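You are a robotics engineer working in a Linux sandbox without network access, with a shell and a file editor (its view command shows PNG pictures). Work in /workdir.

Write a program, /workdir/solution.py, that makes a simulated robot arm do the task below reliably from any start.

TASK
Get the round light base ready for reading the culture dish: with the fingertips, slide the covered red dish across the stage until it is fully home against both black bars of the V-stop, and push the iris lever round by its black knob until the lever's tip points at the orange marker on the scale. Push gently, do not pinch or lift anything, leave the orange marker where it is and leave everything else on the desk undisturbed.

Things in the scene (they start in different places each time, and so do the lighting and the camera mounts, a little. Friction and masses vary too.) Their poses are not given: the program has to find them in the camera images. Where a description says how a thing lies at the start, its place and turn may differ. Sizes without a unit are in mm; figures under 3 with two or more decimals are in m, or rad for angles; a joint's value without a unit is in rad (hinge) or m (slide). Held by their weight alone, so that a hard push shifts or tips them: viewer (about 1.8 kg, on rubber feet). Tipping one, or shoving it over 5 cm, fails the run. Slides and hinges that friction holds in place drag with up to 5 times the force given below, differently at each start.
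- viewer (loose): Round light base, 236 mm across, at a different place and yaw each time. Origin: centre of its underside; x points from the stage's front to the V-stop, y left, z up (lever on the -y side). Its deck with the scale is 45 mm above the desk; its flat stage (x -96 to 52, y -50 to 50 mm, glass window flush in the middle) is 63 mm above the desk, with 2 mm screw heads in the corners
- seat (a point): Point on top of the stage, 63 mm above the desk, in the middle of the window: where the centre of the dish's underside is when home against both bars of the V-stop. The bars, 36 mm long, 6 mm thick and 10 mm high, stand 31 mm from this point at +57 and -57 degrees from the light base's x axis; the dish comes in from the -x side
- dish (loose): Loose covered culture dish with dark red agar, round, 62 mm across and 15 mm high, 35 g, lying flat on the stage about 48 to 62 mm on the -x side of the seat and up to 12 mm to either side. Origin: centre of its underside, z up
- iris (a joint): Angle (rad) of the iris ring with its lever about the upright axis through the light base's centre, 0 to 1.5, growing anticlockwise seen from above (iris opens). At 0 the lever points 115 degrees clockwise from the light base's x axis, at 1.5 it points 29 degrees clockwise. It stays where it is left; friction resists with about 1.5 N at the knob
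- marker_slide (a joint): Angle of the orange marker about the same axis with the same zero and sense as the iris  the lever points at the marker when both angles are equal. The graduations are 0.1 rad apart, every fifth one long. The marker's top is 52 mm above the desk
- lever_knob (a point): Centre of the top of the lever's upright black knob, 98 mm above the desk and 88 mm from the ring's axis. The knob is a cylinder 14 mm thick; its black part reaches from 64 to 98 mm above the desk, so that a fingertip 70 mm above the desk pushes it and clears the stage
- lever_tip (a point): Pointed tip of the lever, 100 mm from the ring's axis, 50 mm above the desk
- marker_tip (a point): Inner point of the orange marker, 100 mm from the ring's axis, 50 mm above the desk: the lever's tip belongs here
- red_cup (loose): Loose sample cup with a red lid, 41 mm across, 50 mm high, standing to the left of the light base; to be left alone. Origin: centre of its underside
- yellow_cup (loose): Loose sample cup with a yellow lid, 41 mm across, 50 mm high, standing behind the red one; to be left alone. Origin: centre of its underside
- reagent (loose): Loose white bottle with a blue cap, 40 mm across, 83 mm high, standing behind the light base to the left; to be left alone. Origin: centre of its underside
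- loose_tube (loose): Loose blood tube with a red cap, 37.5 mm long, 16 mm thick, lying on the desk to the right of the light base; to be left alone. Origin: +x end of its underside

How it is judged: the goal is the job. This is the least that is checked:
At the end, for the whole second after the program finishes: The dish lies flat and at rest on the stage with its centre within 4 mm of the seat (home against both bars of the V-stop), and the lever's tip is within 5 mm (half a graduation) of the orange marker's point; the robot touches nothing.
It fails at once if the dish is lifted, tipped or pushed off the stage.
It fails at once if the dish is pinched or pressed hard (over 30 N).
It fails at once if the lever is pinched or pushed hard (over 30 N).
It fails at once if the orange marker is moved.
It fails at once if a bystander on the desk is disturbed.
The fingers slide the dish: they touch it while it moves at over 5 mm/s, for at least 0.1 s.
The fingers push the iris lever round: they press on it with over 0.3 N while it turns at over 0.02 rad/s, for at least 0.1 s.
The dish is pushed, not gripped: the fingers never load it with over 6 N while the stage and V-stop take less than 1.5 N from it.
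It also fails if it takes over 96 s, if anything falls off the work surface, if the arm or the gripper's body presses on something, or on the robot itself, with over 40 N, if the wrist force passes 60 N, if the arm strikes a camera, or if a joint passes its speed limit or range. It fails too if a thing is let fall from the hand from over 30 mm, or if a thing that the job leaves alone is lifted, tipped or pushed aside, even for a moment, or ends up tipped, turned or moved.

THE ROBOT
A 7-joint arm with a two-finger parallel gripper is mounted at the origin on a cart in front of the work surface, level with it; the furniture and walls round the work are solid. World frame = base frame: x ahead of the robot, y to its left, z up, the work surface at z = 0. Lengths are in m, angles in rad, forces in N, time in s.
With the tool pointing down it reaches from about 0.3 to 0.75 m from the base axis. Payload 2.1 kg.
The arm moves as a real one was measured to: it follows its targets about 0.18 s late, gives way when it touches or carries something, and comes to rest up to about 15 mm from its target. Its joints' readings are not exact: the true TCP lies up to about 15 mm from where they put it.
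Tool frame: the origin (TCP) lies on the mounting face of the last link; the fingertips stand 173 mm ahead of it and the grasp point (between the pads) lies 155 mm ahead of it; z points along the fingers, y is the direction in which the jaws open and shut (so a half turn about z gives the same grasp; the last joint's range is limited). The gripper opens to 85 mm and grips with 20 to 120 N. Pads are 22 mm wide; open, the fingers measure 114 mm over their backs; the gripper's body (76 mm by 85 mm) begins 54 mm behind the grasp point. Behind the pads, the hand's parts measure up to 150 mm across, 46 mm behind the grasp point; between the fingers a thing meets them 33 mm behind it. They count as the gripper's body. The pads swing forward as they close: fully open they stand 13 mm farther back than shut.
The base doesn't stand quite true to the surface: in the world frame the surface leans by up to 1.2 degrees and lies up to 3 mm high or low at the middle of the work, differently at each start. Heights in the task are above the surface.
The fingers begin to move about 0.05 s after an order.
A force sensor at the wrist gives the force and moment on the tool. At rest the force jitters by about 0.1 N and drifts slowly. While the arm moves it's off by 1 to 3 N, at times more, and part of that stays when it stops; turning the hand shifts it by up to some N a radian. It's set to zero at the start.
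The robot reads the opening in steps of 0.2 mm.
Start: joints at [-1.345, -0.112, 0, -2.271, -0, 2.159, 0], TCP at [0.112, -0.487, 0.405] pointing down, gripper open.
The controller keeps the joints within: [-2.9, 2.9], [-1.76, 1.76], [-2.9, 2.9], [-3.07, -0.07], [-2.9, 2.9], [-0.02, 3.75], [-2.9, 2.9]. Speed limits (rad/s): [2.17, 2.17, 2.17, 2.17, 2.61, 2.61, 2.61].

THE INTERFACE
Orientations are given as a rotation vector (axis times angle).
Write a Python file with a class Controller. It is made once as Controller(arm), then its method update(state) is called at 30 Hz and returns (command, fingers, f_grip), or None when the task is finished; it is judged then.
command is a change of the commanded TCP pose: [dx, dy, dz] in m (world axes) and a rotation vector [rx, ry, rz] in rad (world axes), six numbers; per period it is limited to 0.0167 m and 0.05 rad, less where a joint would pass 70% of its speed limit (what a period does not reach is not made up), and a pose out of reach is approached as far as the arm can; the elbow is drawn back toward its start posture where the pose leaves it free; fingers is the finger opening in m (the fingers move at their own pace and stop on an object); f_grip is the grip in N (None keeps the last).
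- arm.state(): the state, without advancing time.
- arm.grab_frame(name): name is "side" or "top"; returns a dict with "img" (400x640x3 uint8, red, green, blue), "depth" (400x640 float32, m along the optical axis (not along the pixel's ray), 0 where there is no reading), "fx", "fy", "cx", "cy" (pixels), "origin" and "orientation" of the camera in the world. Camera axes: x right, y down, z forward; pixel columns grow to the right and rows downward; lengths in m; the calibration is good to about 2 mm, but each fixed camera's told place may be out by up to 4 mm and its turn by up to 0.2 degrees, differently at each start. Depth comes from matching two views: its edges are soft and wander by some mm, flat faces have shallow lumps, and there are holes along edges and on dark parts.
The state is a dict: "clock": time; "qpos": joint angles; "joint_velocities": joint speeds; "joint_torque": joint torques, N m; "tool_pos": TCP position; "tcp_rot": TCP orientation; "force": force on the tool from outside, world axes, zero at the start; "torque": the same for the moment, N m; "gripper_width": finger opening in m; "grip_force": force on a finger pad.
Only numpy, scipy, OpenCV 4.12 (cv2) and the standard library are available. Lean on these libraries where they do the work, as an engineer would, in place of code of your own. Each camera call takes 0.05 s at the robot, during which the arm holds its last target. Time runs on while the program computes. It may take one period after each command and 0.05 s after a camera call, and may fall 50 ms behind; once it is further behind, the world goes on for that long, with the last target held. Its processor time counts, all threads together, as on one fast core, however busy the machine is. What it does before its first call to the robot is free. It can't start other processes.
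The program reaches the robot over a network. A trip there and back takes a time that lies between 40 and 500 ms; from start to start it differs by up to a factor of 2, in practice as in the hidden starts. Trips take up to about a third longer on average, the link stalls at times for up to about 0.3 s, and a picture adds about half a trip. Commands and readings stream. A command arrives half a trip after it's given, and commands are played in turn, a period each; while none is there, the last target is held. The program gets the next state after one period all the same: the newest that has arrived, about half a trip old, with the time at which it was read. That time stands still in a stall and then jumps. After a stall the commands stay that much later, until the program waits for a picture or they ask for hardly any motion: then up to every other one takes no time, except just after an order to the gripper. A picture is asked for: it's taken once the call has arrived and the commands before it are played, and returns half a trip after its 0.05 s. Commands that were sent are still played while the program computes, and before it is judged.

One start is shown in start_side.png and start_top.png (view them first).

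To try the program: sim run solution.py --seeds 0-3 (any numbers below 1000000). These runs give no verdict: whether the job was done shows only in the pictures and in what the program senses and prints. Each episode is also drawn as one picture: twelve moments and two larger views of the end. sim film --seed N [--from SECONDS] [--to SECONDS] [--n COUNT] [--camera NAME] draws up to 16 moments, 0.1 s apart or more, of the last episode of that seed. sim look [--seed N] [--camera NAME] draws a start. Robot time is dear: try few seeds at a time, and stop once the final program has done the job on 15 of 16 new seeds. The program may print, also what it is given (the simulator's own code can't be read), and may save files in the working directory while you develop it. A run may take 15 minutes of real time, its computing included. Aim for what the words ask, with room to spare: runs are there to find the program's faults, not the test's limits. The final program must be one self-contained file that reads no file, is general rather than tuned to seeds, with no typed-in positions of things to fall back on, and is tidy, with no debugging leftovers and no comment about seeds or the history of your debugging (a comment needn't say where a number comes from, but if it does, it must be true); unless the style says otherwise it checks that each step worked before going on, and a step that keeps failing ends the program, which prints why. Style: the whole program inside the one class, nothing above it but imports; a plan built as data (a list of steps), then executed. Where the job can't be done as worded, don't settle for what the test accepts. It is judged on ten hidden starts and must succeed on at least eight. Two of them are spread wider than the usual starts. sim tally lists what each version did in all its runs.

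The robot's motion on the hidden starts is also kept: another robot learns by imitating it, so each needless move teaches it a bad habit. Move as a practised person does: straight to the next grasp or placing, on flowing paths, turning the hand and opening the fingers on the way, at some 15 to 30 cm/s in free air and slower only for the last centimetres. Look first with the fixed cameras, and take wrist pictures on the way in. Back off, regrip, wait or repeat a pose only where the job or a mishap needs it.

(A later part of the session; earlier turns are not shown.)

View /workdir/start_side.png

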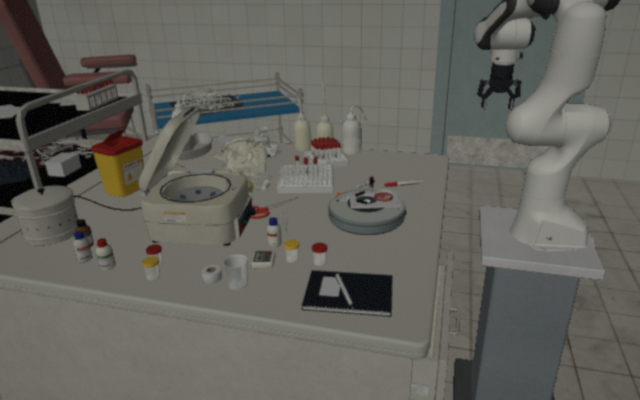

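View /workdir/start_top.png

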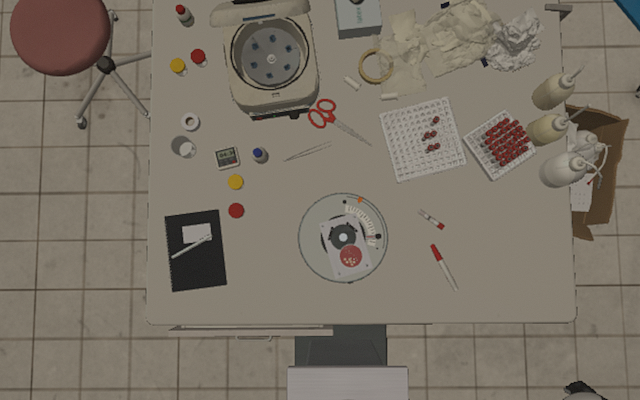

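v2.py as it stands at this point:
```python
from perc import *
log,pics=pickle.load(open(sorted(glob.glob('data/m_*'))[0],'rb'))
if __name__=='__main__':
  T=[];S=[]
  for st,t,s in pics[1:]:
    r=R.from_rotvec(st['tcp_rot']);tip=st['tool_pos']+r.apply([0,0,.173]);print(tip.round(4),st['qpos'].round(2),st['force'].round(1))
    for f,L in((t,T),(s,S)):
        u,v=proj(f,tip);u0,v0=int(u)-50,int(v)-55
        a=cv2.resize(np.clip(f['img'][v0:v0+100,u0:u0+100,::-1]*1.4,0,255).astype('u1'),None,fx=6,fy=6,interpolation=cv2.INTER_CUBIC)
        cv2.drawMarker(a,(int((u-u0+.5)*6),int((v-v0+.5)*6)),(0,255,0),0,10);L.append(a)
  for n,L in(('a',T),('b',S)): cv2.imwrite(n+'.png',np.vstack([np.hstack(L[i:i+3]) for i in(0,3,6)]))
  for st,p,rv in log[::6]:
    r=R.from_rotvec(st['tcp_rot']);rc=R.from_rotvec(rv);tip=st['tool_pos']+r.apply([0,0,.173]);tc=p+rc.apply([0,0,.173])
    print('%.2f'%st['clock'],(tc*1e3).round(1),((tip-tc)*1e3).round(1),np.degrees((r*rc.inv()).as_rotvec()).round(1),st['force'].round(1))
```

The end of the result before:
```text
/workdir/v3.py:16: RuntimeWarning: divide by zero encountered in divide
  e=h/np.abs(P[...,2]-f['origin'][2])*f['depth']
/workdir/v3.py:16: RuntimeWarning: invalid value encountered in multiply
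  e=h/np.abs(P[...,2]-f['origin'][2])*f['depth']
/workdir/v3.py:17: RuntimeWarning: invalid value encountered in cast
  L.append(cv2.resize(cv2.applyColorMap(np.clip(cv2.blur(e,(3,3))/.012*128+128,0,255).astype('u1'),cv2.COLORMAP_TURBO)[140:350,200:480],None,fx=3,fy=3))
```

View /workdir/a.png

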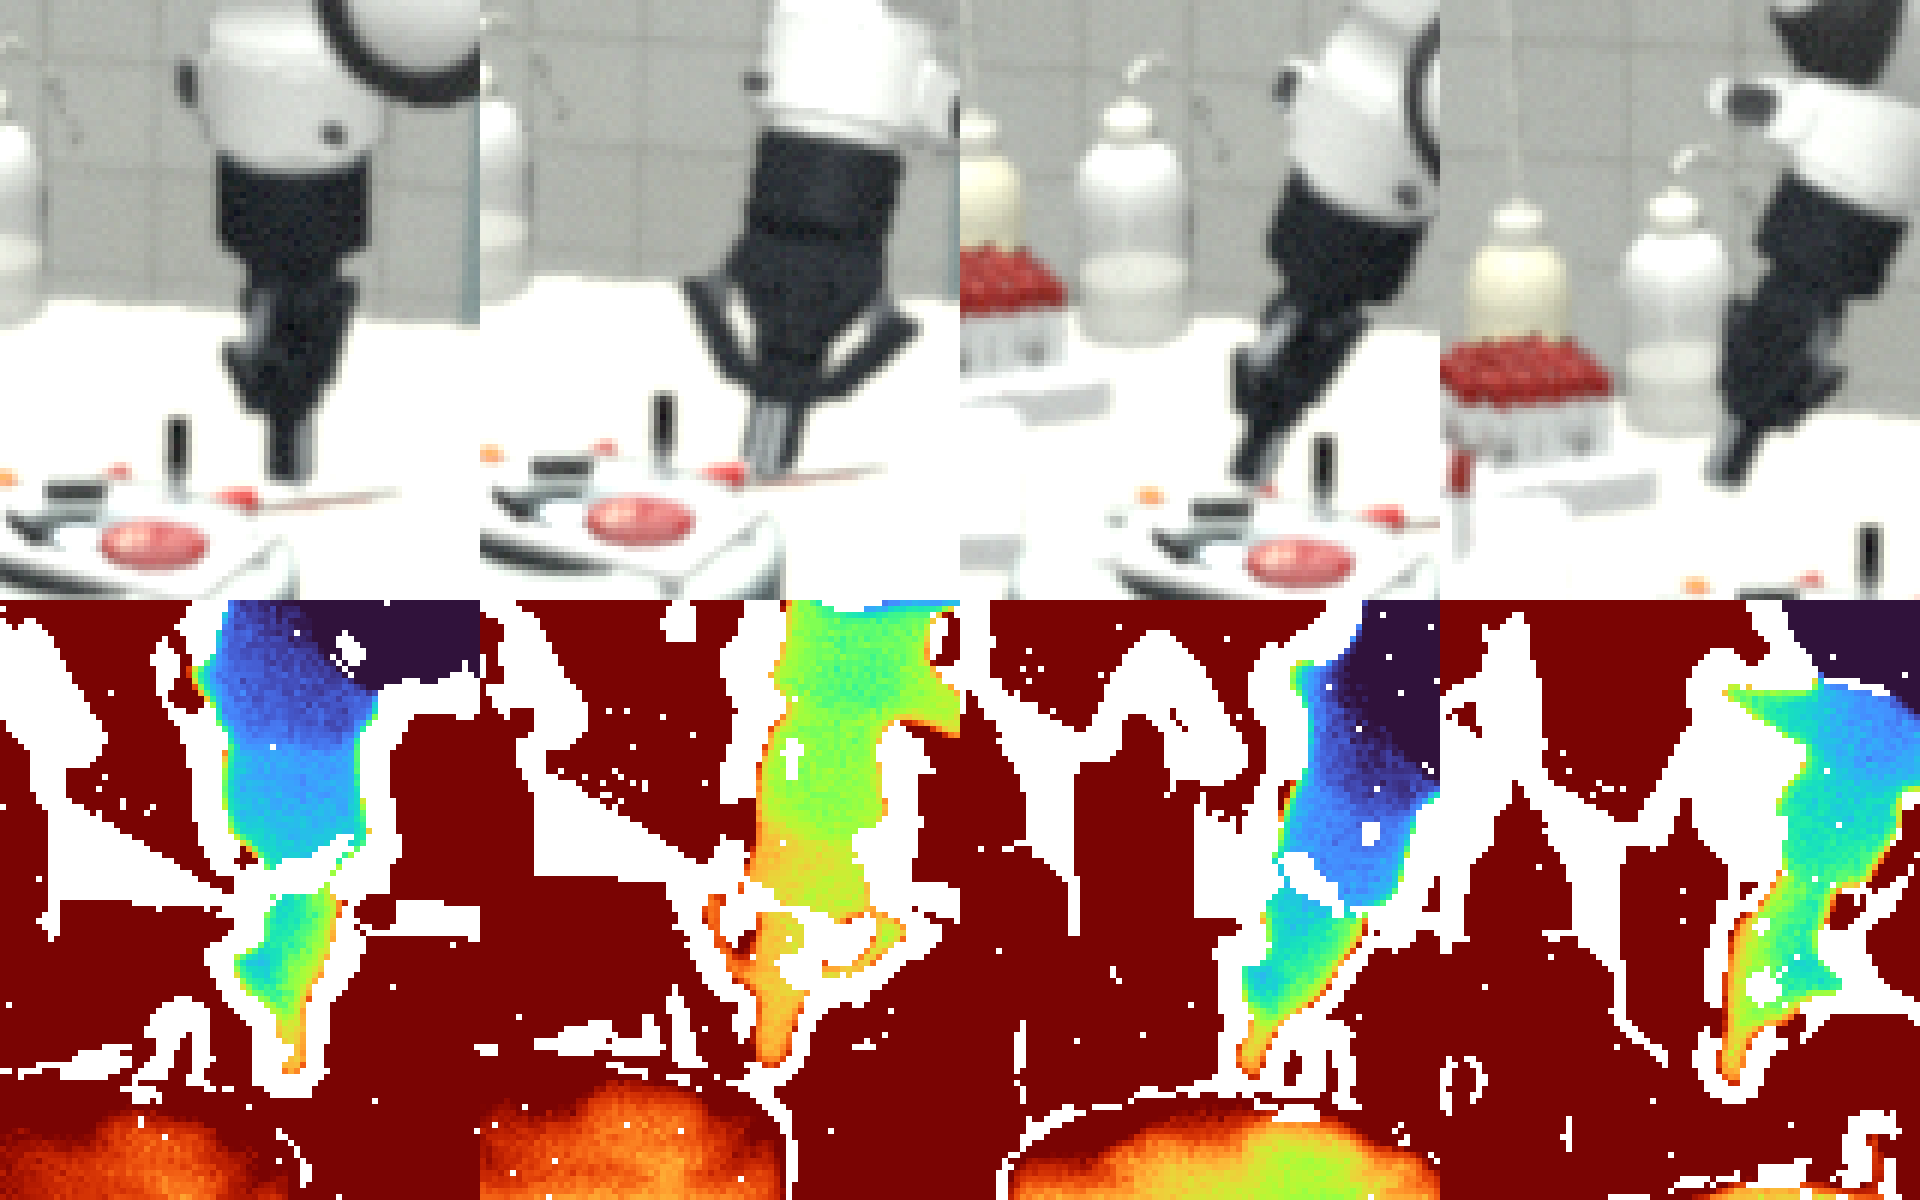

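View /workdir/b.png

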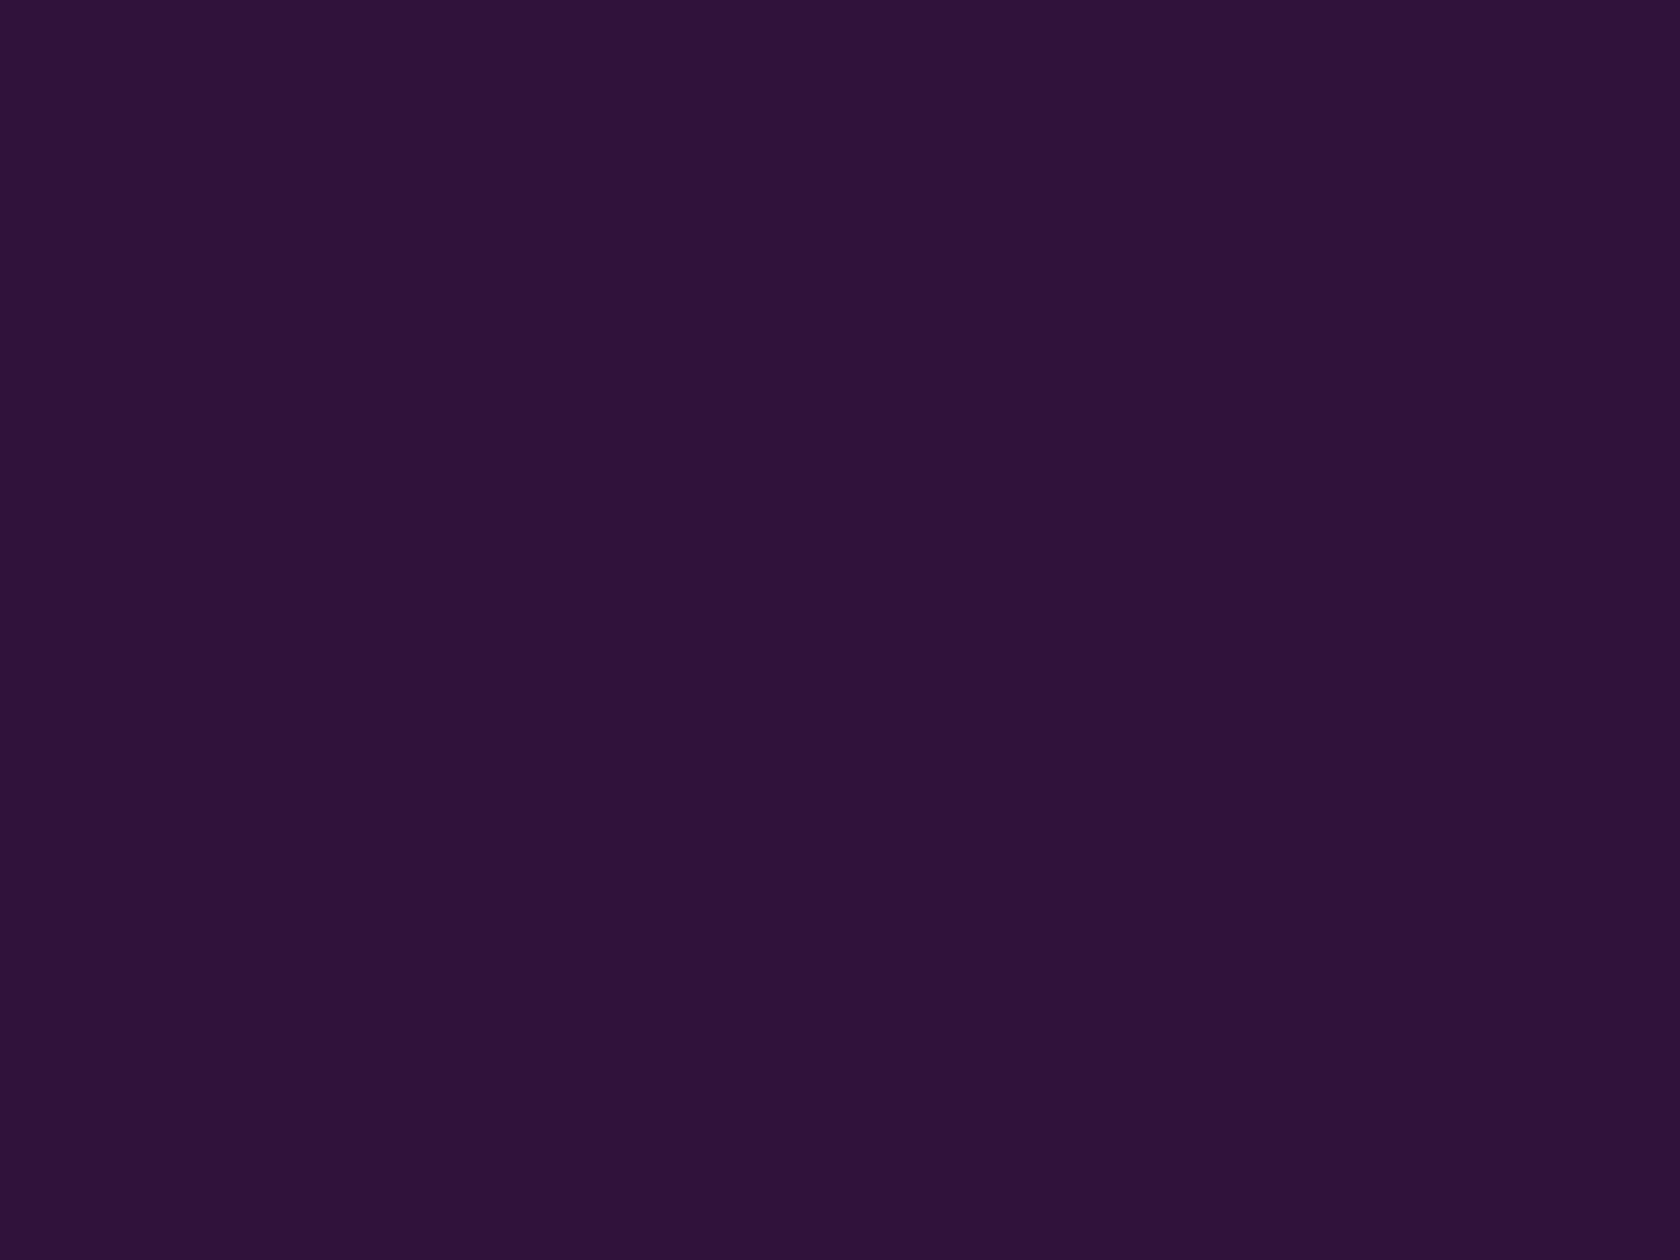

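```bash
cd /workdir; cat > v4.py <<'E'
from v2 import *
L=[]
fs=[D[0][1][1],D[1][1][1],pics[0][2],pics[1][2]]
for f in fs:
    c,_=plane(f);P=cloud(f);h=P[...,2]-P[...,:2]@c[:2]-c[2]
    e=h/(np.abs(P[...,2]-f['origin'][2])+1e-6)*f['depth']
    L.append(cv2.resize(cv2.applyColorMap(np.clip(cv2.blur(e,(3,3))/.012*128+128,0,255).astype('u1'),cv2.COLORMAP_TURBO)[140:350,200:480],None,fx=3,fy=3))
cv2.imwrite('b.png',np.vstack([np.hstack(L[:2]),np.hstack(L[2:])]))
for st,t,f in pics[1:]:
    r=R.from_rotvec(st['tcp_rot']);P=cloud(f).reshape(-1,3);Q=r.inv().apply(P-st['tool_pos']);cam=r.inv().apply(f['origin']-st['tool_pos']);a=cam[:2]/np.linalg.norm(cam[:2]);b=np.array([-a[1],a[0]])
    o=[]
    for z in np.arange(-.06,.07,.012):
        m=(abs(Q[:,2]-z)<.006)&(np.linalg.norm(Q[:,:2],axis=1)<.07)&(abs(Q[:,:2]@b)<.015)
        o.append(np.median(Q[m,:2]@a)*1e3 if m.sum()>3 else 0)
    print(np.round(o),np.degrees(np.arctan2(a[1],a[0])).round())
E
python3 v4.py
cat > kin.py <<'E'
import numpy as np
A=[0,0,0,.0825,-.0825,0,.088];Dd=[.333,0,.316,0,.384,0,.107];AL=np.pi/2*np.array([0,-1,1,1,-1,1,1])
def fk(q):
    T=np.eye(4);Z=[];O=[]
    for a,d,al,t in zip(A,Dd,AL,q):
        ca,sa,c,s=np.cos(al),np.sin(al),np.cos(t),np.sin(t)
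        T=T@np.array([[c,-s,0,a],[s*ca,c*ca,-sa,-d*sa],[s*sa,c*sa,ca,d*ca],[0,0,0,1]]);Z.append(T[:3,2]);O.append(T[:3,3])
    Z=np.array(Z);O=np.array(O)
    return T,np.vstack([np.cross(Z,T[:3,3]-O).T,Z.T])
E
cat > v5.py <<'E'
from v2 import *
from kin import *
np.set_printoptions(linewidth=200,suppress=True,precision=3)
q0=np.array([-1.345,-.112,0,-2.271,0,2.159,0])
st=log[100][0];T,J=fk(st['qpos']);print(T[:3,3]-st['tool_pos'],(R.from_matrix(T[:3,:3]).inv()*R.from_rotvec(st['tcp_rot'])).as_rotvec())
print(fk(q0)[0][:3,3])
for s,p,rv in log[::10]:
    T,J=fk(s['qpos']);U,S,V=np.linalg.svd(J);n=V[-1]*np.sign(V[-1][0])
    print('%.2f'%s['clock'],s['qpos'],'null %.3f'%(n@(q0-s['qpos'])),'vn %.3f'%(n@s['joint_velocities']))
E
python3 v5.py
```

View /workdir/b.png

```text
[51. 50. 52. 53. 51. 42. 45. 46. 46. 44. 27.] -114.0
[ 0. 51. 47. 49. 52. 44. 44. 44. 46. 44. 41.] -113.0
[ 0. 55. 49. 50. 52. 46. 45. 44. 45. 43. 33.] 159.0
[52. 51. 52. 52. 51. 45. 44. 44. 45. 46. 42.] -107.0
[56. 54. 53. 51. 52. 49. 46. 49. 51.  0. 47.] -110.0
[ 0.  0. 58. 53. 55. 44. 44. 46. 45. 40. 39.] -122.0
[ 0. 59. 55. 53. 52. 47. 45. 46. 44. 44. 39.] -66.0
[ 0. 64. 56. 56. 57. 51. 50. 53. 49. 44. 35.] -89.0
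[ 0. 59. 55. 57. 58. 51. 48. 50. 47. 45. 37.] -88.0
[-0. -0. -0.] [ 0. -0. -0.]
[ 0.112 -0.487  0.405]
0.00 [-1.345 -0.112  0.    -2.273 -0.     2.159  0.   ] null 0.000 vn -0.000
1.78 [-1.345 -0.112 -0.    -2.273 -0.     2.159 -0.   ] null -0.000 vn -0.000
2.03 [-1.345 -0.112  0.    -2.273  0.     2.159  0.   ] null -0.000 vn 0.001
2.44 [-1.337 -0.113  0.002 -2.285  0.     2.159  0.   ] null -0.004 vn 0.023
2.75 [-1.3   -0.154  0.028 -2.356 -0.     2.175 -0.004] null -0.012 vn 0.036
3.10 [-1.221 -0.258  0.077 -2.5    0.015  2.213 -0.022] null -0.024 vn 0.056
3.46 [-1.089 -0.364  0.145 -2.649  0.063  2.256 -0.031] null -0.039 vn 0.093
3.72 [-0.965 -0.414  0.202 -2.73   0.109  2.291 -0.031] null -0.051 vn 0.102
4.13 [-0.768 -0.427  0.297 -2.79   0.173  2.354 -0.017] null -0.075 vn 0.073
4.38 [-0.682 -0.413  0.341 -2.795  0.188  2.389  0.002] null -0.095 vn 0.169
4.78 [-0.546 -0.324  0.397 -2.771  0.189  2.462  0.059] null -0.175 vn 0.158
5.10 [-0.482 -0.254  0.403 -2.73   0.171  2.486  0.087] null -0.249 vn 0.128
5.43 [-0.445 -0.234  0.375 -2.72   0.152  2.49   0.101] null -0.307 vn 0.172
7.69 [-0.358 -0.228  0.281 -2.72   0.118  2.491  0.124] null -0.445 vn 0.000
8.00 [-0.357 -0.228  0.281 -2.72   0.118  2.491  0.124] null -0.445 vn -0.001
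8.38 [-0.337 -0.227  0.255 -2.72   0.118  2.493  0.124] null -0.478 vn 0.187
8.68 [-0.296 -0.22   0.193 -2.72   0.165  2.502  0.083] null -0.535 vn 0.098
9.02 [-0.253 -0.209  0.106 -2.72   0.306  2.506 -0.072] null -0.585 vn 0.075
9.37 [-0.214 -0.192  0.017 -2.722  0.472  2.506 -0.258] null -0.643 vn 0.056
9.68 [-0.194 -0.174 -0.043 -2.722  0.593  2.496 -0.398] null -0.694 vn 0.026
10.03 [-0.189 -0.163 -0.081 -2.722  0.669  2.471 -0.492] null -0.727 vn 0.006
10.35 [-0.187 -0.162 -0.085 -2.722  0.677  2.468 -0.502] null -0.732 vn 0.005
12.44 [-0.187 -0.162 -0.085 -2.722  0.677  2.468 -0.502] null -0.732 vn -0.001
12.75 [-0.187 -0.162 -0.085 -2.722  0.677  2.468 -0.502] null -0.732 vn 0.001
13.10 [-0.187 -0.161 -0.086 -2.722  0.687  2.468 -0.484] null -0.736 vn 0.033
13.44 [-0.187 -0.16  -0.086 -2.722  0.688  2.468 -0.253] null -0.760 vn 0.092
13.78 [-0.195 -0.16  -0.078 -2.722  0.688  2.467  0.099] null -0.784 vn 0.035
14.12 [-0.214 -0.16  -0.058 -2.722  0.69   2.466  0.482] null -0.797 vn 0.037
14.46 [-0.228 -0.16  -0.044 -2.722  0.691  2.464  0.815] null -0.811 vn 0.042
14.76 [-0.231 -0.16  -0.041 -2.722  0.692  2.463  0.986] null -0.823 vn 0.030
15.12 [-0.231 -0.159 -0.041 -2.722  0.693  2.463  1.018] null -0.826 vn 0.001
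17.34 [-0.231 -0.159 -0.041 -2.722  0.693  2.463  1.02 ] null -0.826 vn -0.001
17.67 [-0.231 -0.159 -0.041 -2.722  0.693  2.463  1.02 ] null -0.826 vn 0.000
18.02 [-0.224 -0.159 -0.041 -2.722  0.683  2.463  1.   ] null -0.830 vn 0.049
18.33 [-0.199 -0.159 -0.034 -2.722  0.608  2.501  0.895] null -0.840 vn 0.040
18.56 [-0.172 -0.162 -0.018 -2.733  0.527  2.567  0.77 ] null -0.839 vn 0.050
18.98 [-0.117 -0.207  0.006 -2.823  0.371  2.753  0.488] null -0.786 vn 0.034
19.32 [-0.08  -0.24   0.008 -2.914  0.27   2.925  0.251] null -0.613 vn -0.036
19.69 [-0.055 -0.25   0.    -2.973  0.216  3.041  0.098] null -0.375 vn -0.011
20.02 [-0.052 -0.253 -0.003 -2.978  0.211  3.05   0.077] null -0.344 vn -0.004
22.04 [-0.052 -0.254 -0.003 -2.978  0.21   3.05   0.076] null -0.344 vn 0.000
22.40 [-0.052 -0.254 -0.003 -2.978  0.21   3.05   0.076] null -0.344 vn -0.001
22.68 [-0.05  -0.254 -0.007 -2.978  0.21   3.052  0.073] null -0.341 vn 0.003
23.07 [-0.046 -0.254 -0.018 -2.974  0.21   3.054  0.066] null -0.341 vn 0.009
23.34 [-0.042 -0.252 -0.026 -2.963  0.21   3.054  0.06 ] null -0.355 vn 0.010
23.73 [-0.036 -0.226 -0.04  -2.934  0.21   3.054  0.051] null -0.417 vn 0.011
24.03 [-0.031 -0.202 -0.05  -2.91   0.21   3.054  0.045] null -0.477 vn 0.015
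24.41 [-0.023 -0.174 -0.064 -2.881  0.21   3.054  0.037] null -0.556 vn 0.020
24.71 [-0.017 -0.152 -0.075 -2.857  0.21   3.054  0.03 ] null -0.622 vn 0.018
25.00 [-0.012 -0.132 -0.084 -2.835  0.21   3.054  0.024] null -0.686 vn 0.016
25.37 [-0.008 -0.106 -0.091 -2.807  0.215  3.054  0.013] null -0.767 vn -0.015
25.74 [-0.007 -0.08  -0.094 -2.776  0.229  3.05  -0.002] null -0.844 vn -0.020
25.96 [-0.007 -0.066 -0.095 -2.758  0.237  3.046 -0.011] null -0.885 vn -0.017
26.39 [-0.007 -0.038 -0.095 -2.722  0.252  3.037 -0.025] null -0.952 vn -0.008
26.74 [-0.007 -0.019 -0.095 -2.699  0.258  3.032 -0.031] null -0.986 vn -0.001
28.89 [-0.021 -0.017 -0.085 -2.698  0.258  3.032 -0.033] null -0.973 vn -0.001
29.22 [-0.021 -0.017 -0.085 -2.698  0.259  3.032 -0.034] null -0.972 vn -0.018
29.56 [-0.026 -0.017 -0.084 -2.695  0.342  3.022 -0.103] null -0.964 vn -0.050
29.90 [-0.04  -0.022 -0.098 -2.682  0.56   2.971 -0.292] null -0.953 vn 0.002
30.15 [-0.063 -0.049 -0.143 -2.676  0.681  2.893 -0.412] null -0.929 vn -0.009
30.54 [-0.116 -0.092 -0.206 -2.672  0.764  2.773 -0.51 ] null -0.895 vn -0.045
30.83 [-0.142 -0.103 -0.222 -2.669  0.78   2.731 -0.532] null -0.880 vn -0.035
33.17 [-0.166 -0.103 -0.202 -2.668  0.787  2.724 -0.537] null -0.851 vn -0.000
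33.50 [-0.166 -0.103 -0.202 -2.668  0.787  2.724 -0.537] null -0.851 vn 0.000
33.74 [-0.167 -0.104 -0.201 -2.668  0.787  2.724 -0.538] null -0.850 vn -0.024
34.17 [-0.169 -0.103 -0.19  -2.651  0.792  2.717 -0.65 ] null -0.835 vn -0.067
34.39 [-0.169 -0.085 -0.181 -2.622  0.795  2.712 -0.775] null -0.846 vn -0.082
34.83 [-0.171 -0.006 -0.154 -2.531  0.797  2.704 -1.073] null -0.931 vn -0.071
35.15 [-0.182  0.039 -0.131 -2.478  0.797  2.698 -1.24 ] null -0.974 vn -0.086
35.48 [-0.204  0.084 -0.099 -2.422  0.797  2.693 -1.411] null -1.008 vn -0.083
35.77 [-0.222  0.106 -0.077 -2.396  0.797  2.691 -1.481] null -1.016 vn -0.080
38.03 [-0.273  0.109 -0.026 -2.393  0.793  2.691 -1.489] null -0.948 vn -0.001
38.32 [-0.273  0.109 -0.026 -2.393  0.793  2.691 -1.489] null -0.948 vn -0.001
38.66 [-0.277  0.109 -0.022 -2.392  0.791  2.691 -1.489] null -0.942 vn -0.042
39.02 [-0.289  0.111 -0.01  -2.389  0.789  2.691 -1.489] null -0.929 vn -0.049
39.36 [-0.3    0.111  0.001 -2.389  0.787  2.691 -1.489] null -0.913 vn -0.043
39.70 [-0.309  0.112  0.01  -2.387  0.785  2.691 -1.489] null -0.902 vn -0.035
39.98 [-0.315  0.115  0.017 -2.384  0.783  2.691 -1.489] null -0.897 vn -0.036
40.38 [-0.324  0.116  0.026 -2.383  0.781  2.691 -1.489] null -0.886 vn -0.031
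40.60 [-0.329  0.116  0.031 -2.383  0.78   2.691 -1.489] null -0.879 vn -0.029
40.98 [-0.336  0.119  0.038 -2.378  0.778  2.691 -1.489] null -0.874 vn -0.027
41.33 [-0.343  0.12   0.045 -2.378  0.776  2.691 -1.489] null -0.867 vn -0.024
41.65 [-0.348  0.12   0.05  -2.377  0.775  2.691 -1.489] null -0.860 vn -0.021
41.99 [-0.352  0.124  0.055 -2.373  0.773  2.691 -1.489] null -0.859 vn -0.019
42.32 [-0.357  0.125  0.059 -2.372  0.772  2.691 -1.489] null -0.854 vn -0.018
42.62 [-0.361  0.125  0.063 -2.372  0.772  2.691 -1.489] null -0.849 vn -0.016
43.03 [-0.402  0.12   0.059 -2.397  0.779  2.687 -1.478] null -0.813 vn -0.046
43.32 [-0.446  0.06   0.022 -2.482  0.81   2.665 -1.455] null -0.714 vn -0.002
43.58 [-0.491 -0.015 -0.026 -2.57   0.816  2.635 -1.419] null -0.599 vn 0.002
44.02 [-0.554 -0.097 -0.087 -2.664  0.816  2.599 -1.375] null -0.477 vn 0.004
44.35 [-0.557 -0.107 -0.091 -2.674  0.816  2.596 -1.365] null -0.464 vn 0.001
44.64 [-0.557 -0.107 -0.091 -2.674  0.816  2.596 -1.365] null -0.464 vn -0.000
45.02 [-0.557 -0.107 -0.091 -2.674  0.816  2.596 -1.365] null -0.464 vn -0.001
45.32 [-0.557 -0.107 -0.091 -2.678  0.816  2.596 -1.365] null -0.464 vn -0.002
45.66 [-0.552 -0.072 -0.091 -2.685  0.894  2.611 -1.419] null -0.521 vn -0.006
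46.03 [-0.543  0.029 -0.08  -2.678  1.042  2.663 -1.565] null -0.663 vn -0.023
46.36 [-0.543  0.105 -0.062 -2.652  1.141  2.689 -1.657] null -0.737 vn -0.013
46.70 [-0.556  0.145 -0.042 -2.634  1.173  2.7   -1.69 ] null -0.755 vn -0.068
48.73 [-0.594  0.146 -0.005 -2.632  1.173  2.704 -1.691] null -0.702 vn -0.000
49.12 [-0.594  0.146 -0.005 -2.632  1.173  2.704 -1.691] null -0.702 vn -0.000
49.43 [-0.598  0.146 -0.001 -2.632  1.173  2.705 -1.692] null -0.697 vn -0.043
49.77 [-0.607  0.152  0.009 -2.632  1.181  2.709 -1.701] null -0.688 vn -0.028
50.08 [-0.616  0.16   0.019 -2.629  1.19   2.712 -1.711] null -0.682 vn -0.040
50.39 [-0.625  0.17   0.029 -2.625  1.2    2.716 -1.722] null -0.675 vn -0.037
50.73 [-0.635  0.181  0.04  -2.621  1.211  2.721 -1.734] null -0.669 vn -0.033
51.12 [-0.645  0.193  0.051 -2.616  1.224  2.725 -1.749] null -0.662 vn -0.030
51.46 [-0.652  0.202  0.059 -2.612  1.234  2.729 -1.759] null -0.657 vn -0.027
51.70 [-0.657  0.209  0.064 -2.609  1.242  2.732 -1.768] null -0.654 vn -0.026
52.08 [-0.666  0.213  0.072 -2.607  1.252  2.733 -1.78 ] null -0.641 vn -0.024
52.42 [-0.674  0.214  0.079 -2.607  1.262  2.733 -1.791] null -0.627 vn -0.021
52.67 [-0.679  0.214  0.083 -2.607  1.269  2.733 -1.799] null -0.618 vn -0.020
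53.12 [-0.687  0.215  0.09  -2.608  1.282  2.733 -1.813] null -0.601 vn -0.017
53.38 [-0.692  0.215  0.094 -2.608  1.288  2.733 -1.82 ] null -0.592 vn -0.016
55.51 [-0.701  0.216  0.102 -2.608  1.288  2.734 -1.821] null -0.580 vn 0.001
55.89 [-0.701  0.216  0.102 -2.608  1.288  2.734 -1.821] null -0.580 vn -0.000
56.23 [-0.701  0.215  0.102 -2.608  1.288  2.734 -1.821] null -0.579 vn -0.000
56.56 [-0.701  0.209  0.102 -2.608  1.239  2.734 -1.789] null -0.599 vn -0.070
56.89 [-0.701  0.132  0.097 -2.614  1.101  2.716 -1.643] null -0.559 vn -0.023
57.23 [-0.701  0.018  0.077 -2.645  0.976  2.658 -1.514] null -0.426 vn 0.028
57.48 [-0.701 -0.037  0.067 -2.659  0.925  2.629 -1.461] null -0.356 vn 0.025
```

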